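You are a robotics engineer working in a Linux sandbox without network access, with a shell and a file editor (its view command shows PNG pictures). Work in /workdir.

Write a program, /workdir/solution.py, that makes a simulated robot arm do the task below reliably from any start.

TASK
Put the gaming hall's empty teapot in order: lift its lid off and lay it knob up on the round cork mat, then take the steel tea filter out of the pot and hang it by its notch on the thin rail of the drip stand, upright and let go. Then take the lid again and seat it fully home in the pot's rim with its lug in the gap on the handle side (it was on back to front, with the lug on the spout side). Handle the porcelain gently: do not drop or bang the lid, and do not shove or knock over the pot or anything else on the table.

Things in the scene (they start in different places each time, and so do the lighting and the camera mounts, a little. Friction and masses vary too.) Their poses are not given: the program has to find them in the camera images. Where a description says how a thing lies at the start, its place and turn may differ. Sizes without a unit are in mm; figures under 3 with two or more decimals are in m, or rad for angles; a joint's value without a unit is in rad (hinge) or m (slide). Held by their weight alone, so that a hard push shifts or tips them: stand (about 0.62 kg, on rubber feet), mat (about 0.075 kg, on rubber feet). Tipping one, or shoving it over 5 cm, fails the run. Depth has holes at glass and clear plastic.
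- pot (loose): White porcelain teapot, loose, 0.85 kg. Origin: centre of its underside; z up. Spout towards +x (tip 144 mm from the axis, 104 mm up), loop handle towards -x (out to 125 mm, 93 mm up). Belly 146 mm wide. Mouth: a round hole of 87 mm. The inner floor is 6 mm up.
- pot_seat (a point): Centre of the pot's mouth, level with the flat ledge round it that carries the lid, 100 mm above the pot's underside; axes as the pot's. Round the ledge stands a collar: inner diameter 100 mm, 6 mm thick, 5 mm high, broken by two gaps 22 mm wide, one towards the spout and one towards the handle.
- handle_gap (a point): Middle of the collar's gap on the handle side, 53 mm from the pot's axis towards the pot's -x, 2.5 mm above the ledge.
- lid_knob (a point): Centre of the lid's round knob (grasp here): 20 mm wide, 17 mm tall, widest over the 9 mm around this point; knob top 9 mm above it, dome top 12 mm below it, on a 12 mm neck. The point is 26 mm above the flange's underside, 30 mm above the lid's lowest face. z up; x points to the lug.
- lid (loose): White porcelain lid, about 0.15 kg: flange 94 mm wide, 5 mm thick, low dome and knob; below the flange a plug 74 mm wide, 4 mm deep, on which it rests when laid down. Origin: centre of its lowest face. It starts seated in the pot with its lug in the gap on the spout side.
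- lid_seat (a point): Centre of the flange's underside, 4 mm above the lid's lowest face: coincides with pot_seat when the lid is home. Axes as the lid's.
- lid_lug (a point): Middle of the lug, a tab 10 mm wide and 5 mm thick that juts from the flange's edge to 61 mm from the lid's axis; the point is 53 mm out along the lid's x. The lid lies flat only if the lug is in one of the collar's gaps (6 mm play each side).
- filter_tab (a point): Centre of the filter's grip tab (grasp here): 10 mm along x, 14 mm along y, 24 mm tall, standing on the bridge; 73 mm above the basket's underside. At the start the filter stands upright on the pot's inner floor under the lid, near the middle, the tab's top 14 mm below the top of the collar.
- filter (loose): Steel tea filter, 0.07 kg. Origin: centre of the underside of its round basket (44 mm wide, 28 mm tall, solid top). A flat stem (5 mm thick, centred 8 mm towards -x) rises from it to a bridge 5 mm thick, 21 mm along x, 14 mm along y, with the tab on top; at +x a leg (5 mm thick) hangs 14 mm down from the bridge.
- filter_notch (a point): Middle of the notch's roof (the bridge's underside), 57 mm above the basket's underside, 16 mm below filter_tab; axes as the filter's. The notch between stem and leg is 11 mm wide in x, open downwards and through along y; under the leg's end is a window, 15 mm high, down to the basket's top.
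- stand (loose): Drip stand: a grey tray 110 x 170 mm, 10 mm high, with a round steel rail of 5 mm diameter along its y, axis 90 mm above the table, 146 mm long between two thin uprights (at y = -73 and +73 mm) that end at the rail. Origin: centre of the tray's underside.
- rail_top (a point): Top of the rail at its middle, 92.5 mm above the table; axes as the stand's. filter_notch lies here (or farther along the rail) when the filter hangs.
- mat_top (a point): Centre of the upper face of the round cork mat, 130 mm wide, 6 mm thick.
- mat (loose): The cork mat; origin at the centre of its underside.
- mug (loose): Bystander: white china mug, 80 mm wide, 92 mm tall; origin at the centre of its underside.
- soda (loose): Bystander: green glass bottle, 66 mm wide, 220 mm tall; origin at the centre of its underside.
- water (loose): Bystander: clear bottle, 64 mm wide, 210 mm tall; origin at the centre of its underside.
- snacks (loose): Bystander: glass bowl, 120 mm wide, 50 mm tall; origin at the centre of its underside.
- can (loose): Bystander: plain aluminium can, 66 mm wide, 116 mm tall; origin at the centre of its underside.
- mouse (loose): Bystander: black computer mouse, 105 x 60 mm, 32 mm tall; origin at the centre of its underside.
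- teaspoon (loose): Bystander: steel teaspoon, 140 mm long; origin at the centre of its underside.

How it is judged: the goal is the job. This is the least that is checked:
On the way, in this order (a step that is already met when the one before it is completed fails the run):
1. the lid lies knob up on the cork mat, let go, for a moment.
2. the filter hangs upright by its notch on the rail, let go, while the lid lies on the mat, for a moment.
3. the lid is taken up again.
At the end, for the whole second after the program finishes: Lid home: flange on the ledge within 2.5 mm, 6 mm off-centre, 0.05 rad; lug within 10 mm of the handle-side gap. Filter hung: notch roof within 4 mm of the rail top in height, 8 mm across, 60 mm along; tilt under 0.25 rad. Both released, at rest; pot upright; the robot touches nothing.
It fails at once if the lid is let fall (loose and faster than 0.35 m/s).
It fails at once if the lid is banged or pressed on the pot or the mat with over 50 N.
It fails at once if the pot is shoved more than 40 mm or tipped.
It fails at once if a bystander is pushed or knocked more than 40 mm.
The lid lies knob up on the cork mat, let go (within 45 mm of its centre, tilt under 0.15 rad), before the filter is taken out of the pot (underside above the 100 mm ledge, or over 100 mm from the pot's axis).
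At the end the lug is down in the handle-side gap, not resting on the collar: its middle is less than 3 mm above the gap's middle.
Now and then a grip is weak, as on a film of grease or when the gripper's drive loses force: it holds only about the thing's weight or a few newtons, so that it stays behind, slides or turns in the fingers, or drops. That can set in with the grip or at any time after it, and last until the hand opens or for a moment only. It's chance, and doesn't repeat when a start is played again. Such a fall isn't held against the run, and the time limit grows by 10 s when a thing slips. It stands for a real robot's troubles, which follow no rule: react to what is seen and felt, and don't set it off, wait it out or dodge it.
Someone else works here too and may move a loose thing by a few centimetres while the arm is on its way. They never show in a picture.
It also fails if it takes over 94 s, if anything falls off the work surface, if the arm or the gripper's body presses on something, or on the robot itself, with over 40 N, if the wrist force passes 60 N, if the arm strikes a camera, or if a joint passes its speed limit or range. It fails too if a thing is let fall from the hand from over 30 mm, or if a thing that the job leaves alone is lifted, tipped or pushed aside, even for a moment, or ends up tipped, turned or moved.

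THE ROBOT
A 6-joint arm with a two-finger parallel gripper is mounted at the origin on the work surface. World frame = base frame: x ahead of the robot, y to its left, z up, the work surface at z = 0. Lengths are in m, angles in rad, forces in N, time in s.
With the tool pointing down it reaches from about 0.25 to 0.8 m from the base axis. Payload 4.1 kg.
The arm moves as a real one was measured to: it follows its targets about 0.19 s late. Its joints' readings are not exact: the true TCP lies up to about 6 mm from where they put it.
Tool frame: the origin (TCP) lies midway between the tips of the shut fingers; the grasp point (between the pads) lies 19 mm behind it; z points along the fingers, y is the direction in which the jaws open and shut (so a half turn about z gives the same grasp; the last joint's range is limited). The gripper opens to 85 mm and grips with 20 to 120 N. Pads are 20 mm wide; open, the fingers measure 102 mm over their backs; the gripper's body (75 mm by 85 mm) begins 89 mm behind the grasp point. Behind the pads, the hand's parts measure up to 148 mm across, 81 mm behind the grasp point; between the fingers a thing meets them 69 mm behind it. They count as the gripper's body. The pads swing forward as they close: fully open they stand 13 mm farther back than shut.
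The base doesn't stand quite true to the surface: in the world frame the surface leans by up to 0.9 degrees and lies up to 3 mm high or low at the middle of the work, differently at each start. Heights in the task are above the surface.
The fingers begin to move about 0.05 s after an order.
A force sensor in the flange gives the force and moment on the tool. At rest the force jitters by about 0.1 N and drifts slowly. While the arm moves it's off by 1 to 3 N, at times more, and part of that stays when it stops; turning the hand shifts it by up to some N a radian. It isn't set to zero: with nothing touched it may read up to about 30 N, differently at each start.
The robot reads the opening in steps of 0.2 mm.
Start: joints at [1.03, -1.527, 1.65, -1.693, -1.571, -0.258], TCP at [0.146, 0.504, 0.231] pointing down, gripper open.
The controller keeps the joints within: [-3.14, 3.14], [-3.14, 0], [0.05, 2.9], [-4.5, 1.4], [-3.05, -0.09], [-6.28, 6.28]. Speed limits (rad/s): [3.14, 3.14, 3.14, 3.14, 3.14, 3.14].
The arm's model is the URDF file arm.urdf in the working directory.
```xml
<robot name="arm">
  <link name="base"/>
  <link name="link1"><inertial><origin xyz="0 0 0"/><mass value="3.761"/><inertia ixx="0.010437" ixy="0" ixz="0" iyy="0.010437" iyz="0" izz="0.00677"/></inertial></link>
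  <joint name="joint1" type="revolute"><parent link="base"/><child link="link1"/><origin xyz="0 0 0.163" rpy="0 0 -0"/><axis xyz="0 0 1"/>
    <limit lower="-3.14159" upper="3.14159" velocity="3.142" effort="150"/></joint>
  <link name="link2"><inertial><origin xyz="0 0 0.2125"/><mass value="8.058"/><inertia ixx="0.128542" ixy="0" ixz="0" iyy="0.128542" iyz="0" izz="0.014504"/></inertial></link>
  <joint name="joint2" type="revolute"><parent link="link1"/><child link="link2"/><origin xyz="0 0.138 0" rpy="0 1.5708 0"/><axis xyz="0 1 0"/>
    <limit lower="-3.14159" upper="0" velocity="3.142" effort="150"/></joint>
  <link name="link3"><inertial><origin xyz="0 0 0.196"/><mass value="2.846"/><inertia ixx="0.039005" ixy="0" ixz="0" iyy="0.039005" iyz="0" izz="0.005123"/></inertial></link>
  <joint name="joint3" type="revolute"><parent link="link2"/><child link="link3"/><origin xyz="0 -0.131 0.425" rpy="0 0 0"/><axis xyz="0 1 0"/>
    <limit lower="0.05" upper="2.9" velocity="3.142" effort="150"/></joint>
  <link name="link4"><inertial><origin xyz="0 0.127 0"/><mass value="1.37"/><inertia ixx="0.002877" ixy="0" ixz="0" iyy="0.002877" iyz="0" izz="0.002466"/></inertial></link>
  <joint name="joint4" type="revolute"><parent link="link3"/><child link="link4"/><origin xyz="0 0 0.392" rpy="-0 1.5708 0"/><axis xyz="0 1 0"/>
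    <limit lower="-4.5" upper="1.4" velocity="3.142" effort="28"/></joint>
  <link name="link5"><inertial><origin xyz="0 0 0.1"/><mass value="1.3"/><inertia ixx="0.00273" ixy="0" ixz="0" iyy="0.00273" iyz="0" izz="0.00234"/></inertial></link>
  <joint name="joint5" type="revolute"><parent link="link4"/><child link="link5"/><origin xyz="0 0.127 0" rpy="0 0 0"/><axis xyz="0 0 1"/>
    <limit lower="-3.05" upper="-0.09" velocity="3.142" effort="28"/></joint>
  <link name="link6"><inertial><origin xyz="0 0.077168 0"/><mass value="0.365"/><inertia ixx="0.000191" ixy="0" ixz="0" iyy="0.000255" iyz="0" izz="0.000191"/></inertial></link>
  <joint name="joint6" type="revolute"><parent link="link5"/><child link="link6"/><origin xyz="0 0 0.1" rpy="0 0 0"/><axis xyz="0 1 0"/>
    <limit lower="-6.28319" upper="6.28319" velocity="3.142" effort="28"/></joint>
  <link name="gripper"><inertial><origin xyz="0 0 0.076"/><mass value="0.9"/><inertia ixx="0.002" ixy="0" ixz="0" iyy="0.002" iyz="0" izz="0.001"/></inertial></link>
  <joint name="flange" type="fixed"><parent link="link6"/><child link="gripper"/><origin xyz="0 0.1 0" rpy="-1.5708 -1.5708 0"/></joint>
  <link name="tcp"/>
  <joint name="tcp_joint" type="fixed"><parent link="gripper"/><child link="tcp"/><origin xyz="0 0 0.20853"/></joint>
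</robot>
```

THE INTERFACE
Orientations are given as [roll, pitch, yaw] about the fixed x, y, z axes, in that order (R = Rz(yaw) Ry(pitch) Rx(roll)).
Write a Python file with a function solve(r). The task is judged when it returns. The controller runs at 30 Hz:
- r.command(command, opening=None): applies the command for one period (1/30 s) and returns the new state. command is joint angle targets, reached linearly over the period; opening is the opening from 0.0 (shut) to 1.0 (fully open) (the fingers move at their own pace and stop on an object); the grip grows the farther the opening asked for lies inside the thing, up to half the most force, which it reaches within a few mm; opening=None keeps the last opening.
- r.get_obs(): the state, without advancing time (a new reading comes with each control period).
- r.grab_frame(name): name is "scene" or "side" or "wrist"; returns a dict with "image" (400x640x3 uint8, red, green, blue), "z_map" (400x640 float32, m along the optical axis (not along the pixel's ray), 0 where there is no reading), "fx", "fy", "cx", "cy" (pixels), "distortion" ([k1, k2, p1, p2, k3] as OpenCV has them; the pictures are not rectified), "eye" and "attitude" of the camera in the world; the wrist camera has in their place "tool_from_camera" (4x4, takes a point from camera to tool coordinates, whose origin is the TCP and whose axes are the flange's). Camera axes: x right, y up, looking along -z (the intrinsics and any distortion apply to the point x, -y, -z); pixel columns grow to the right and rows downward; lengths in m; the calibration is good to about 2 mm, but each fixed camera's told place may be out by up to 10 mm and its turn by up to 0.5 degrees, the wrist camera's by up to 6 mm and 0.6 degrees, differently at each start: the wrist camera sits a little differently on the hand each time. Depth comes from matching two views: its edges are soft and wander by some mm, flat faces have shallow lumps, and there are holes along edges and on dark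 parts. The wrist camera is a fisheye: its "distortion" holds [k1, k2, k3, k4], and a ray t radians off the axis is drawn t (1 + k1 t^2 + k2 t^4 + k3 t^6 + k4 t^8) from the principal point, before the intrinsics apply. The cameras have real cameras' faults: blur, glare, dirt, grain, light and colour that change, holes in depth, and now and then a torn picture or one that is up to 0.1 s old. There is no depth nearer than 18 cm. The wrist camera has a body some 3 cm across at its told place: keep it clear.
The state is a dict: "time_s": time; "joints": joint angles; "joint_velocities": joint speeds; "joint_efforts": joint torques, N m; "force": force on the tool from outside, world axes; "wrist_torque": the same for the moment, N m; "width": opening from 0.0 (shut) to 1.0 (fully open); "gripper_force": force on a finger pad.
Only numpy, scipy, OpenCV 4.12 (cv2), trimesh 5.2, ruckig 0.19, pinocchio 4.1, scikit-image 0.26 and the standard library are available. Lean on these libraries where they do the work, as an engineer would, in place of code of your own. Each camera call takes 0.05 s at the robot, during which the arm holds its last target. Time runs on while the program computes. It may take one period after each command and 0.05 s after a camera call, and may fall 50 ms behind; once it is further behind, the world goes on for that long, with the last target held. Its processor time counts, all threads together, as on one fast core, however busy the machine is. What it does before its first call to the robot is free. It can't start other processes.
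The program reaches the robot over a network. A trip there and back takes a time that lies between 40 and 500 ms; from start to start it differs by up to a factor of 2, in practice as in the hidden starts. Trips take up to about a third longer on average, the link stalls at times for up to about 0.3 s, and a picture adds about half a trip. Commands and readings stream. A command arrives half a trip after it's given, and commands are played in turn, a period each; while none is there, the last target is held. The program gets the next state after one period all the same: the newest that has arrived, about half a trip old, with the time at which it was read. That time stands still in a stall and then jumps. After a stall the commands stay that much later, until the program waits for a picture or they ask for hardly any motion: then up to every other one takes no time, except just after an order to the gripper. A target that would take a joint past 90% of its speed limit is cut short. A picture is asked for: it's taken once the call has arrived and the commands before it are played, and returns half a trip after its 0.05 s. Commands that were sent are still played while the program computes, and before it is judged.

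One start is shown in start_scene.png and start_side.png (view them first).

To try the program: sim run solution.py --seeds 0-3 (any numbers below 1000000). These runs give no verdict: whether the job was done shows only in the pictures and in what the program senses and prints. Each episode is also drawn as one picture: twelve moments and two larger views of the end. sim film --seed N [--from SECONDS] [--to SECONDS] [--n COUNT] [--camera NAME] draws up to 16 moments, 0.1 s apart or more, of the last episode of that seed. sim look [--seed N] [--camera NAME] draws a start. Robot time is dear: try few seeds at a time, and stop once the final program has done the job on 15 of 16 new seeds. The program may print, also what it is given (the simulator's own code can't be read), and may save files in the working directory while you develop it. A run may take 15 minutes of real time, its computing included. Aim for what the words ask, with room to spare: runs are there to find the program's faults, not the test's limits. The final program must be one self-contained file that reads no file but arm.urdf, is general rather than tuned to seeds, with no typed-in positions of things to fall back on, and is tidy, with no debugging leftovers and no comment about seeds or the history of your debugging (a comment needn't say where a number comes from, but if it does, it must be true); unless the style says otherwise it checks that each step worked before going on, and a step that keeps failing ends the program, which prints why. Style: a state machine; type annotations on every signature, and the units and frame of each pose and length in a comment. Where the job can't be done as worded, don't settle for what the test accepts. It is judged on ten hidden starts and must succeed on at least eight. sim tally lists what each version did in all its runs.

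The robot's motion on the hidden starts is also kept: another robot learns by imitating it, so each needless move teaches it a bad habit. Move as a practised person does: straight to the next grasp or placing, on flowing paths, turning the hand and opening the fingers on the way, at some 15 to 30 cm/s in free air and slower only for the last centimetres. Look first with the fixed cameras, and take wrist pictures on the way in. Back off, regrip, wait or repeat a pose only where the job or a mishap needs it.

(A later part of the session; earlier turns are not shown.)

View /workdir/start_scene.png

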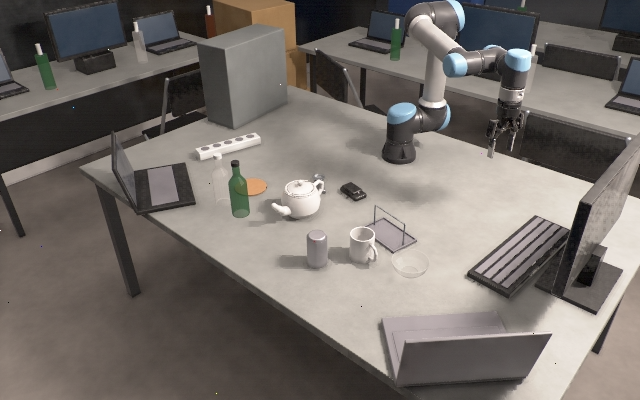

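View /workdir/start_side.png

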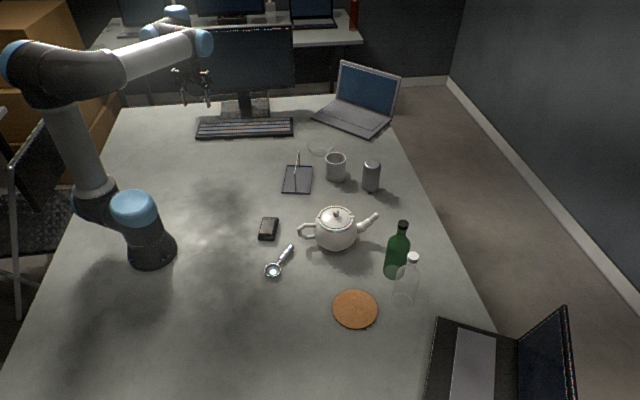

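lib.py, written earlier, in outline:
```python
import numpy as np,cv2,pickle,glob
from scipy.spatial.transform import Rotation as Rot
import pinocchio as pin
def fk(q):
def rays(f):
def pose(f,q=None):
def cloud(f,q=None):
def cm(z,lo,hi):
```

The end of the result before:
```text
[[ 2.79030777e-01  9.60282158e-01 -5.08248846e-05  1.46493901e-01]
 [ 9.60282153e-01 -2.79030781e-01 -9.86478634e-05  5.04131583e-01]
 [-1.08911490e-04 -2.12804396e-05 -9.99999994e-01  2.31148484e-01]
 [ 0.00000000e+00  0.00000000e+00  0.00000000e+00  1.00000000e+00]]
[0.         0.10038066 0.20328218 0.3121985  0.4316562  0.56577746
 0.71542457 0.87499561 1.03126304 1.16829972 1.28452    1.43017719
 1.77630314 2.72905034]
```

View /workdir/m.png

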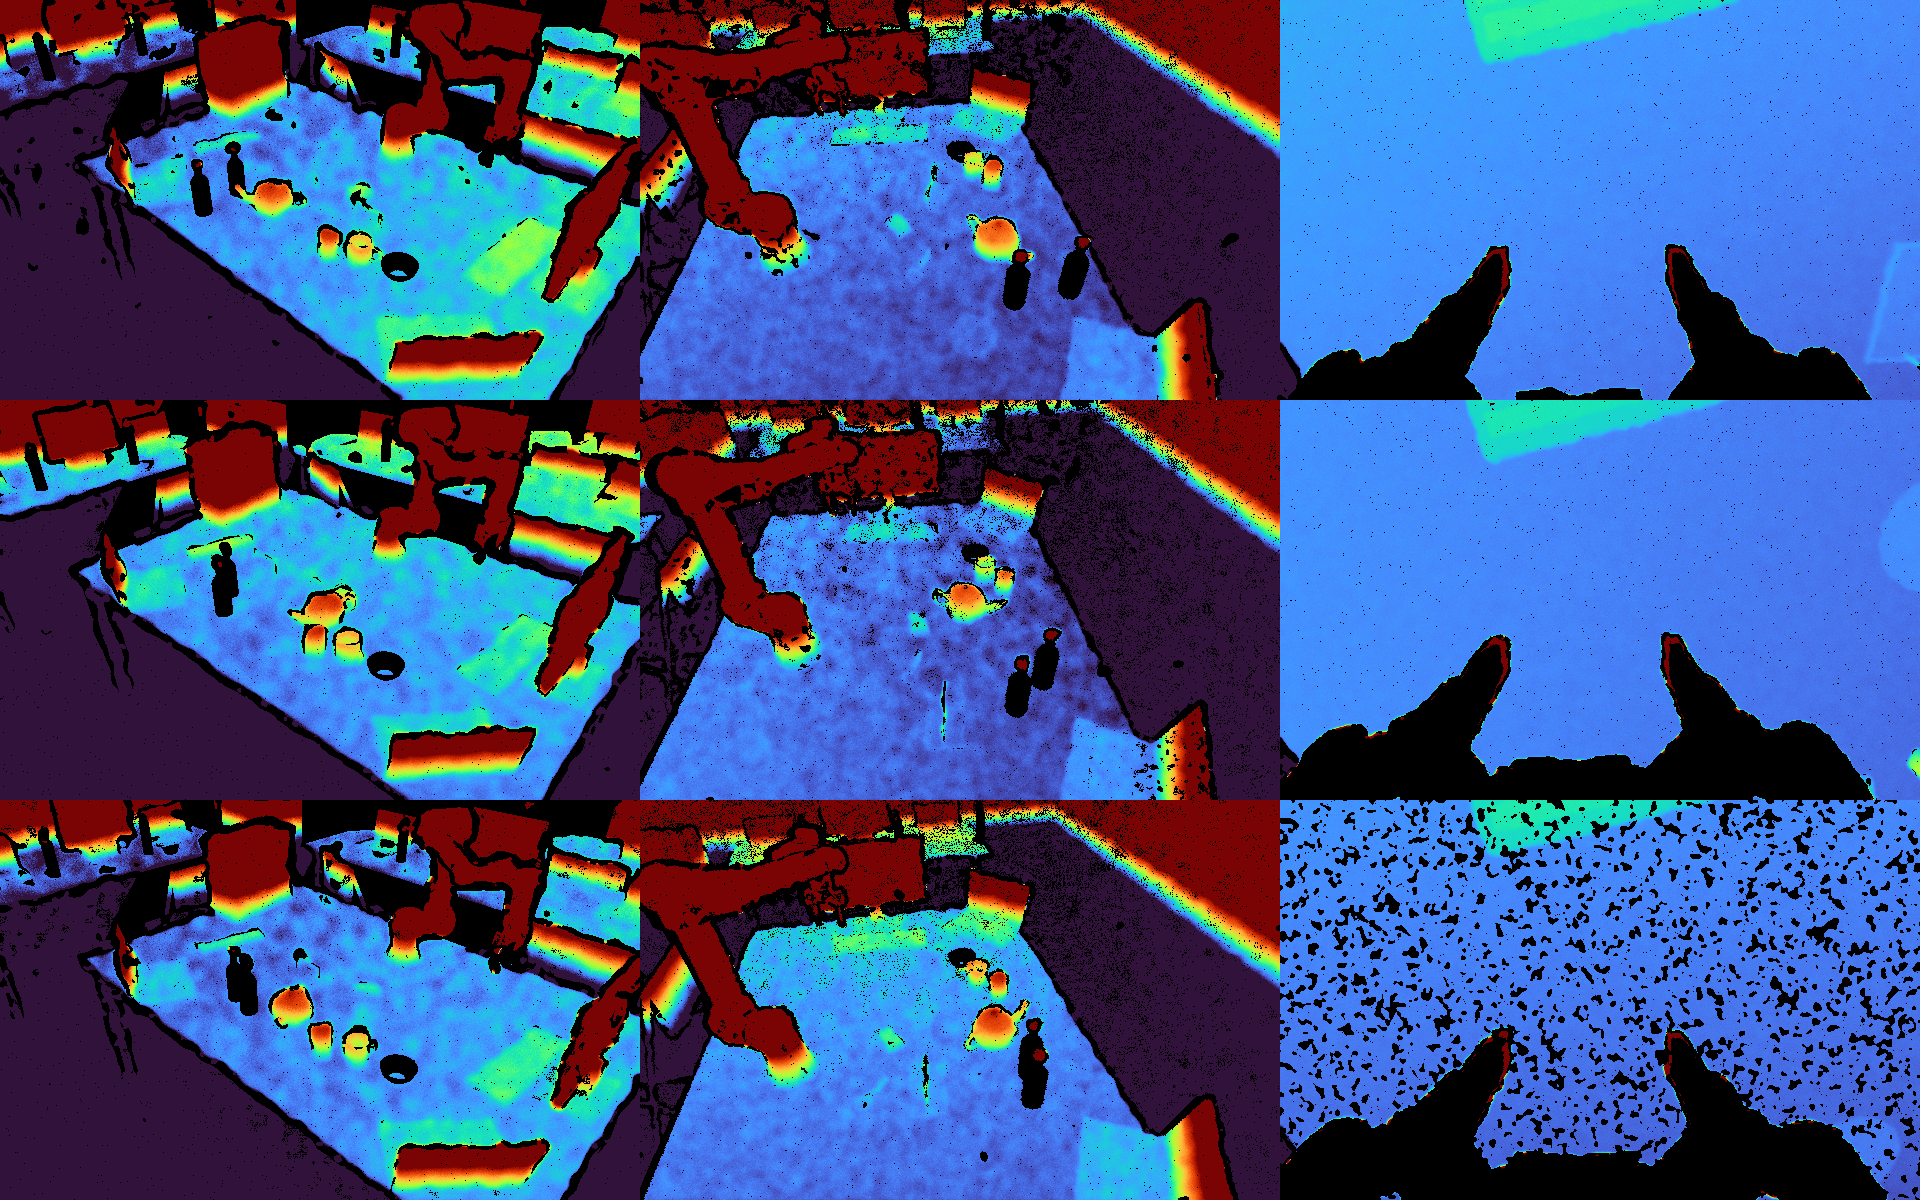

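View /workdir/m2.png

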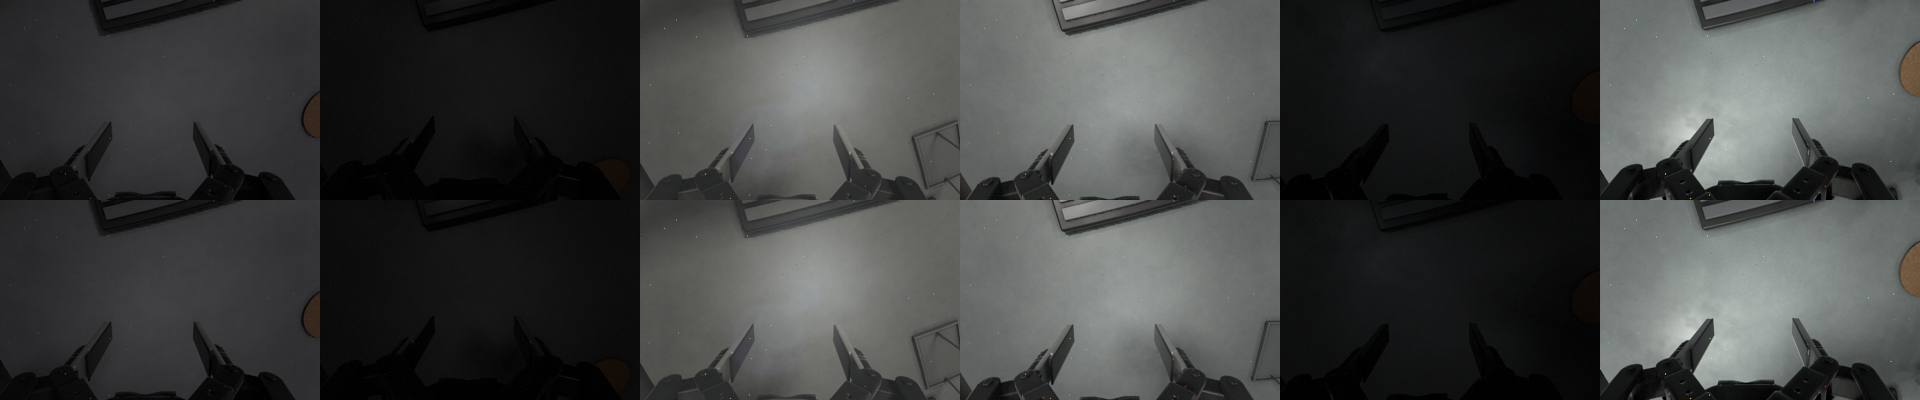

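```bash
cd /workdir; cat >> lib.py <<'E'
def project(f,Pw,q=None,T=None):
    T=pose(f,q) if T is None else T
    p=(Pw-T[:3,3])@T[:3,:3];x=p[...,0]/-p[...,2];y=p[...,1]/p[...,2];k=f['distortion']
    if len(k)==4:
        r=np.hypot(x,y)+1e-12;t=np.arctan(r);s=t*(1+k[0]*t**2+k[1]*t**4+k[2]*t**6+k[3]*t**8)/r
    else:
        r2=x*x+y*y;s=1+k[0]*r2+k[1]*r2**2+k[4]*r2**3
    return np.stack([x*s*f['fx']+f['cx'],y*s*f['fy']+f['cy']],-1)
def ortho(f,z=0,q=None,x=(0.2,0.9),y=(-0.5,0.5),res=0.002):
    X,Y=np.meshgrid(np.arange(*x,res),np.arange(*y,res),indexing='ij');uv=project(f,np.dstack([X,Y,X*0+z]),q).astype(np.float32)
    return cv2.remap(f['image'][...,::-1].copy(),uv[...,0],uv[...,1],cv2.INTER_LINEAR)
E
cat > v2.py <<'E'
from lib import *
rows=[];ims=[]
for fn in sorted(glob.glob('data/g_*')):
    d=pickle.load(open(fn,'rb'))
    rows.append(np.hstack([ortho(d[n][0])[:350,:500] for n in ['scene','side']]+[cv2.dilate(top(cloud(d[n][0])),np.ones((2,2)))[:350,:500] for n in ['scene','side']]))
    c=[]
    for f in d['wrist']:
        im=f['image'][215:315,170:470,::-1].astype(float);print(np.median(im));im=np.clip(im/np.median(im)*128,0,255).astype(np.uint8)
        z=f['z_map'][215:315,170:470].copy();z[z==0]=np.nan
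        c+= [im,cm(z,0.175,0.21)]
    ims.append(cv2.resize(np.hstack(c[:2]+c[3:]),None,fx=2.2,fy=2.2,interpolation=cv2.INTER_NEAREST))
cv2.imwrite('m.png',np.vstack(rows));cv2.imwrite('m2.png',np.vstack(ims))
E
python v2.py
```

View /workdir/m.png

View /workdir/m2.png

```text
Traceback (most recent call last):
  File "/workdir/v2.py", line 5, in <module>
    rows.append(np.hstack([ortho(d[n][0])[:350,:500] for n in ['scene','side']]+[cv2.dilate(top(cloud(d[n][0])),np.ones((2,2)))[:350,:500] for n in ['scene','side']]))
                ~~~~~~~~~^^^^^^^^^^^^^^^^^^^^^^^^^^^^^^^^^^^^^^^^^^^^^^^^^^^^^^^^^^^^^^^^^^^^^^^^^^^^^^^^^^^^^^^^^^^^^^^^^^^^^^^^^^^^^^^^^^^^^^^^^^^^^^^^^^^^^^^^^^^^^
ValueError: all the input array dimensions except for the concatenation axis must match exactly, but along dimension 0, the array at index 0 has size 350 and the array at index 2 has size 349
```

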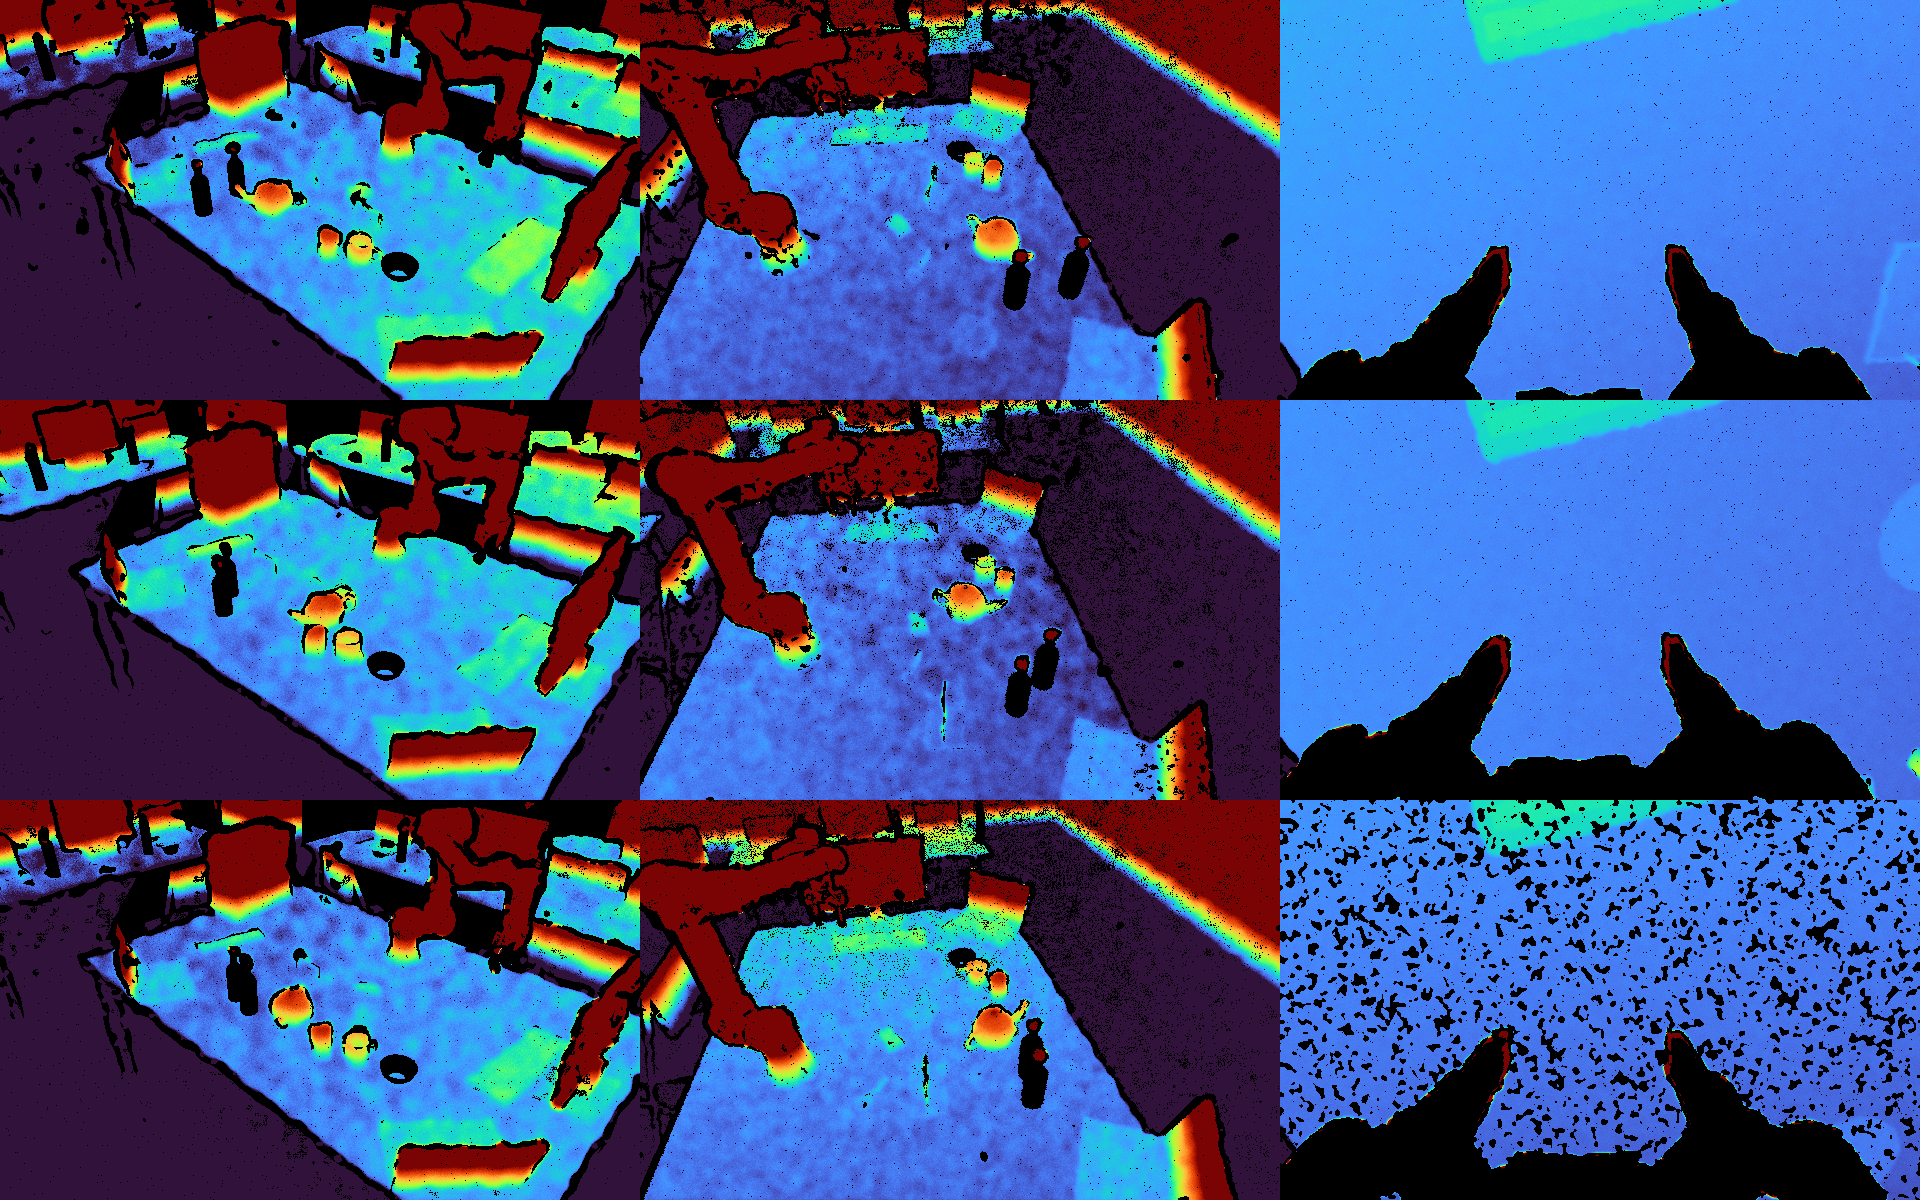

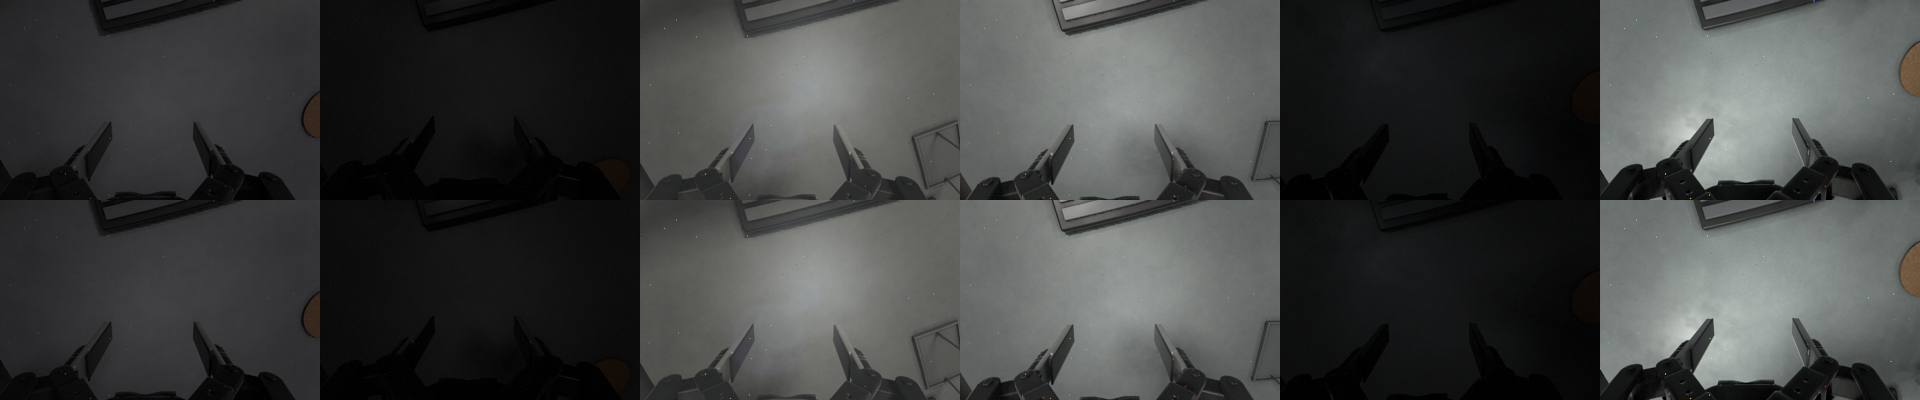

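```bash
cd /workdir; sed -i 's/:350,:500/:348,:498/g' v2.py; python v2.py
```

View /workdir/m.png

View /workdir/m2.png

```text
58.0
58.0
17.0
17.0
116.0
118.0
128.0
128.0
20.0
19.0
155.0
156.0
```

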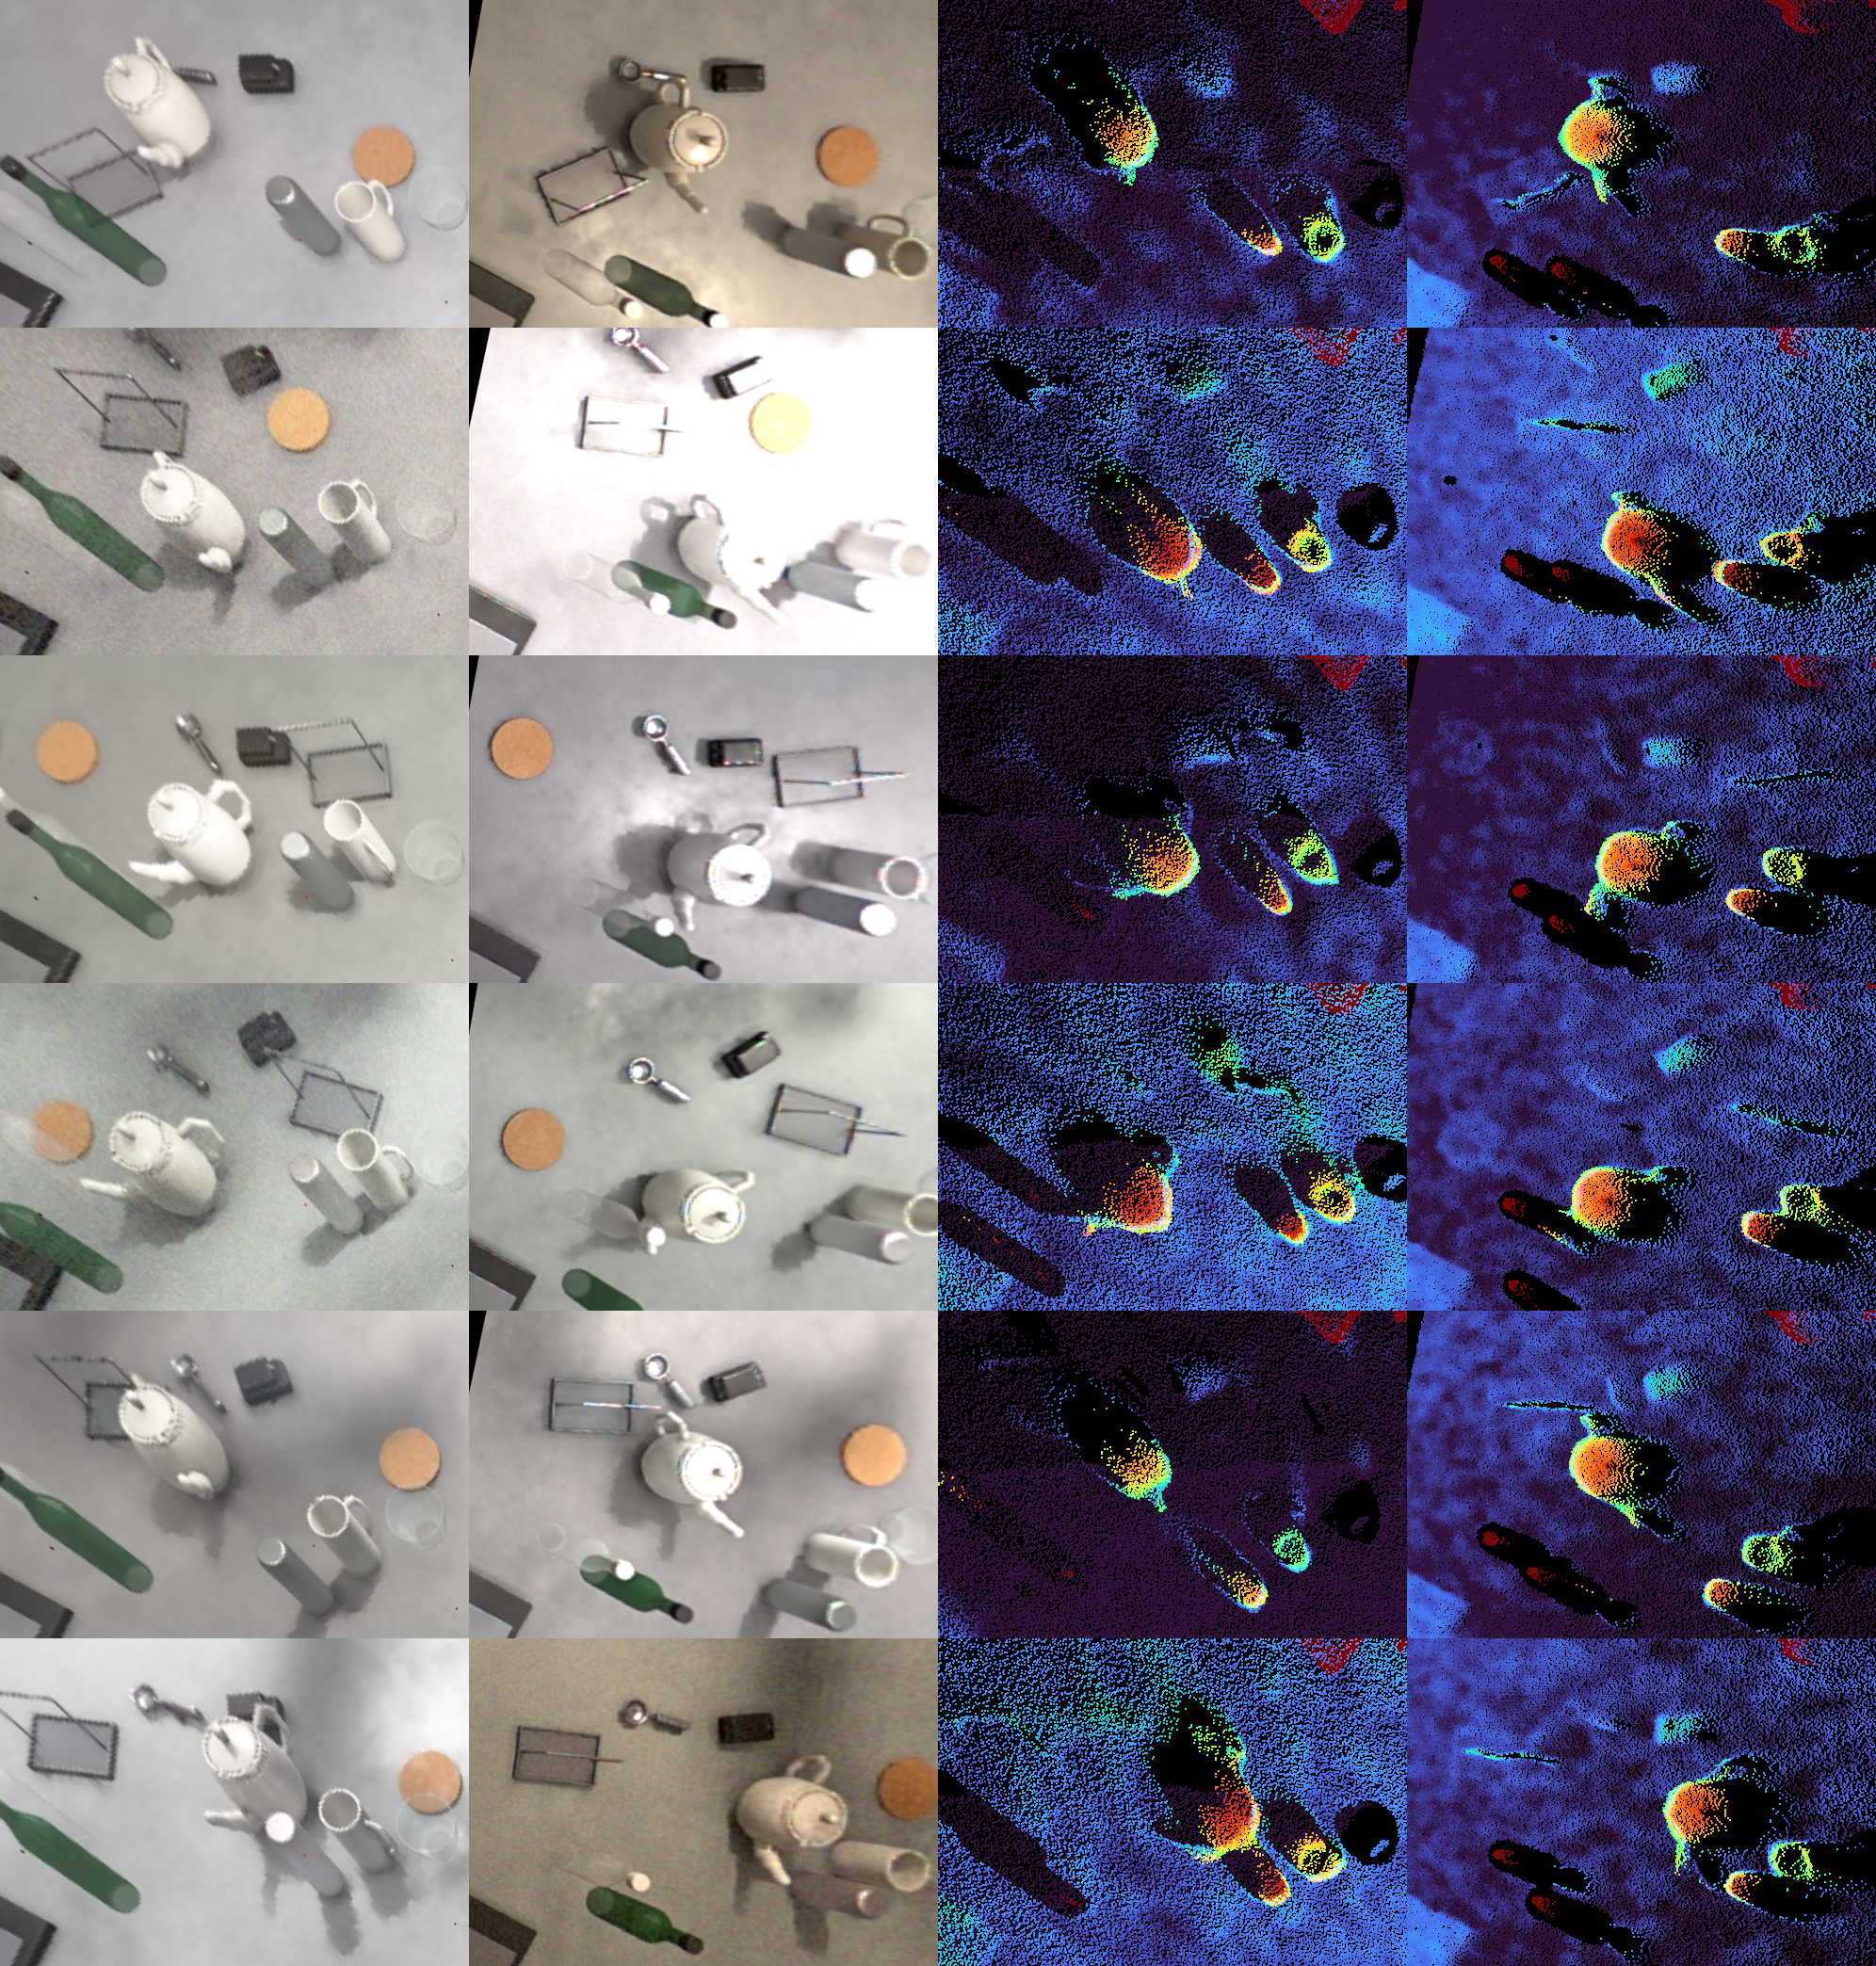

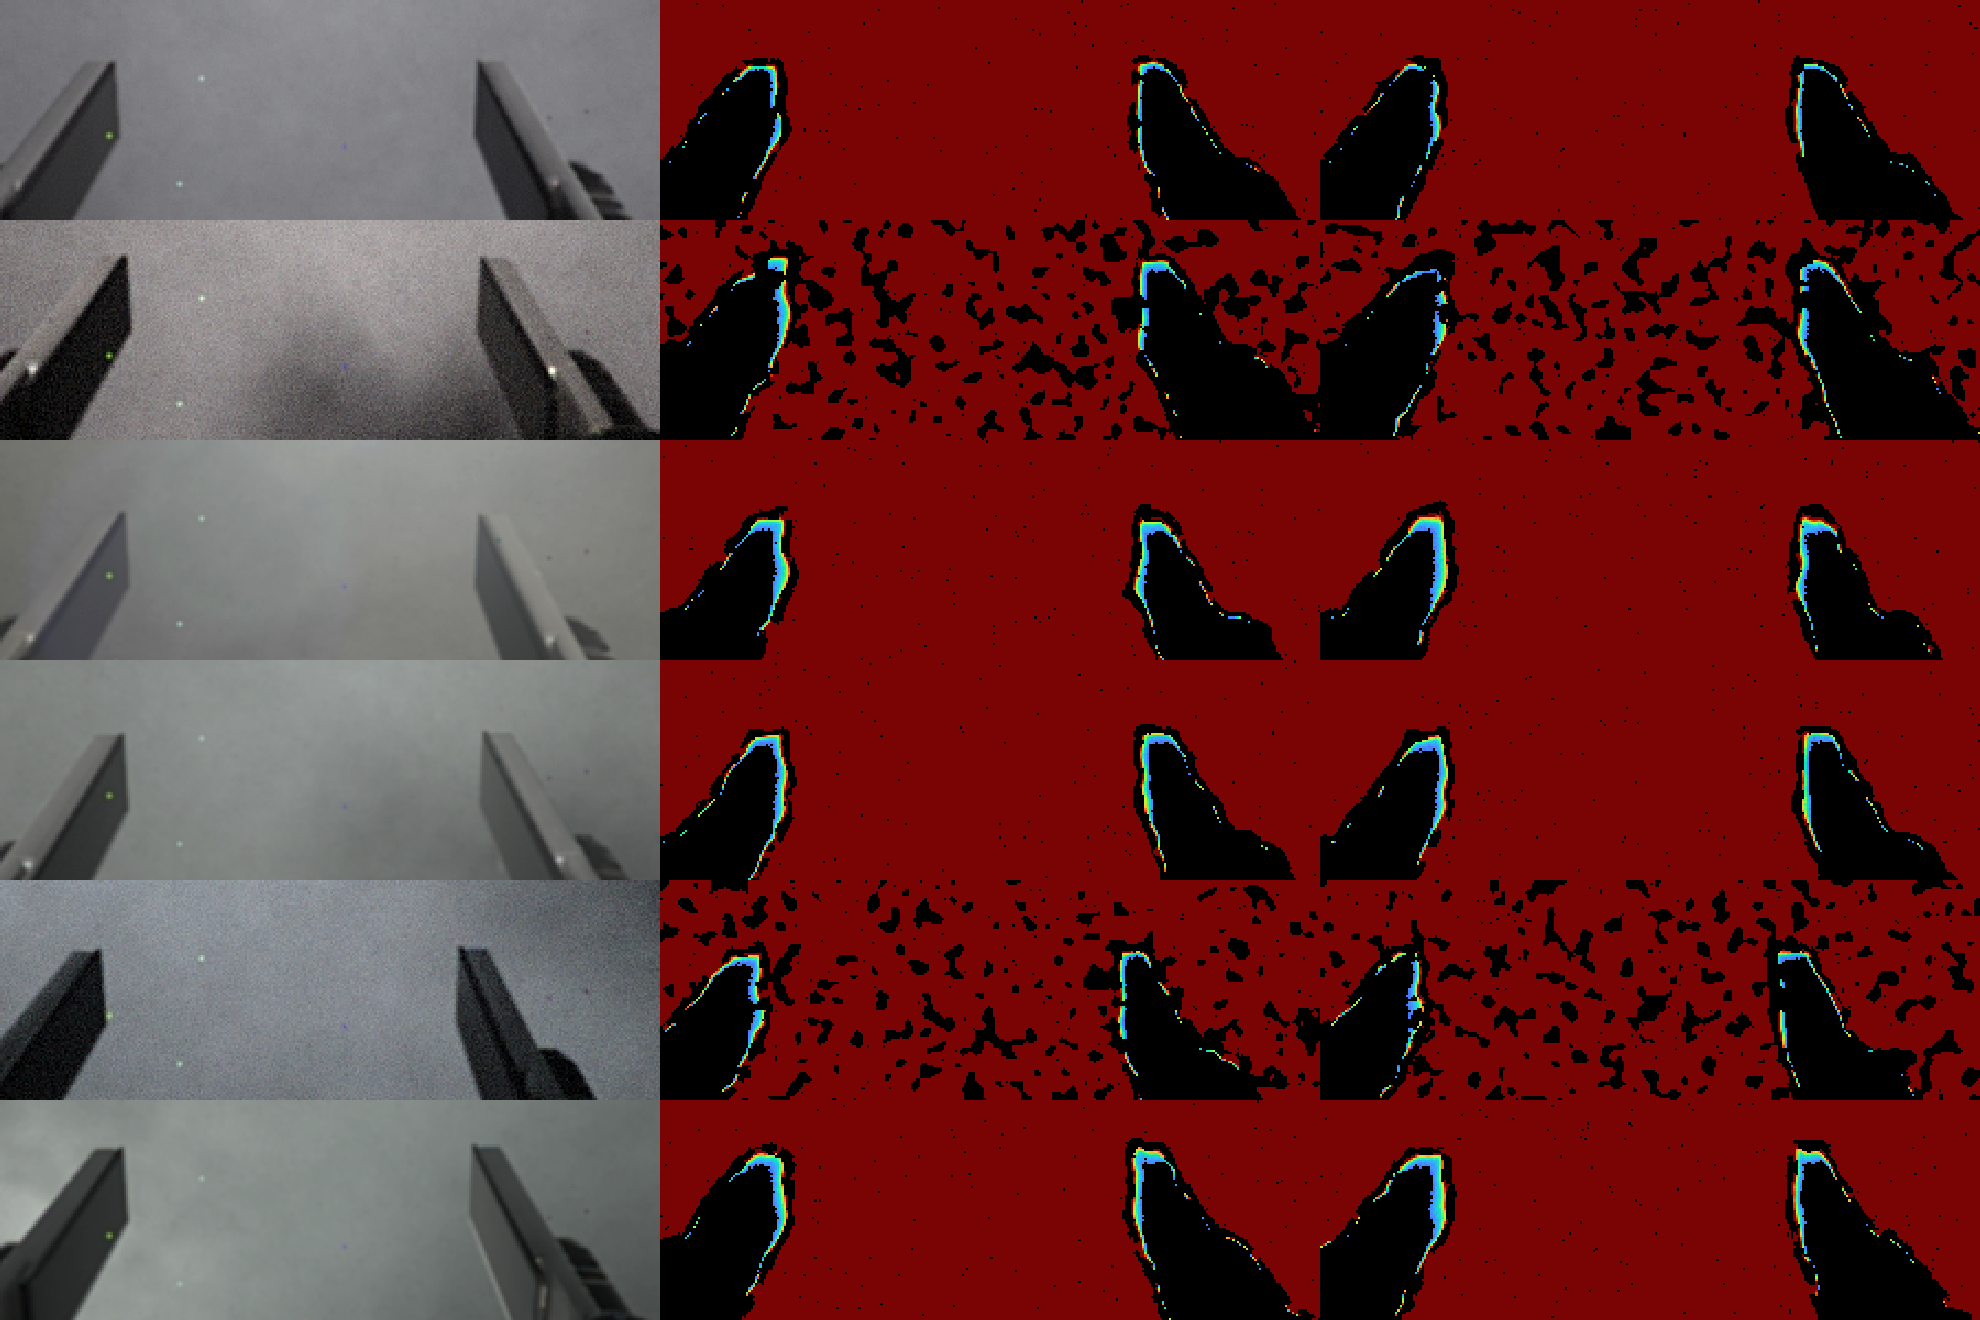

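```bash
cd /workdir; cat > v3.py <<'E'
from lib import *
from scipy.optimize import minimize
from scipy.ndimage import map_coordinates
ims=[]
def edges(hw=0.010,zt=-0.013,g=0.0425):
    E=[]
    for s in(-1,1):
        E+=[([-hw,s*g,zt],[hw,s*g,zt]),([-hw,s*g,zt],[-hw,s*g,zt-0.03]),([hw,s*g,zt],[hw,s*g,zt-0.03]),([hw,s*g,zt],[hw,s*(g+.007),zt])]
    return np.array(E)
for fn in sorted(glob.glob('data/g_*')):
    d=pickle.load(open(fn,'rb'));f=d['wrist'][0]
    im=f['image'][...,::-1].astype(float);im=np.clip(im/np.median(im)*128,0,255).astype(np.uint8)
    im=cv2.resize(im,None,fx=3,fy=3,interpolation=cv2.INTER_CUBIC)
    uv=project(f,edges(),T=f['tool_from_camera'])
    for a,b in uv: cv2.line(im,tuple((a*3+1).astype(int)),tuple((b*3+1).astype(int)),(0,0,255))
    ims.append(im[690:1200,450:1440])
cv2.imwrite('m.png',np.vstack([np.hstack(ims[i:i+2]) for i in (0,2,4)]))
E
python v3.py
```

View /workdir/m.png

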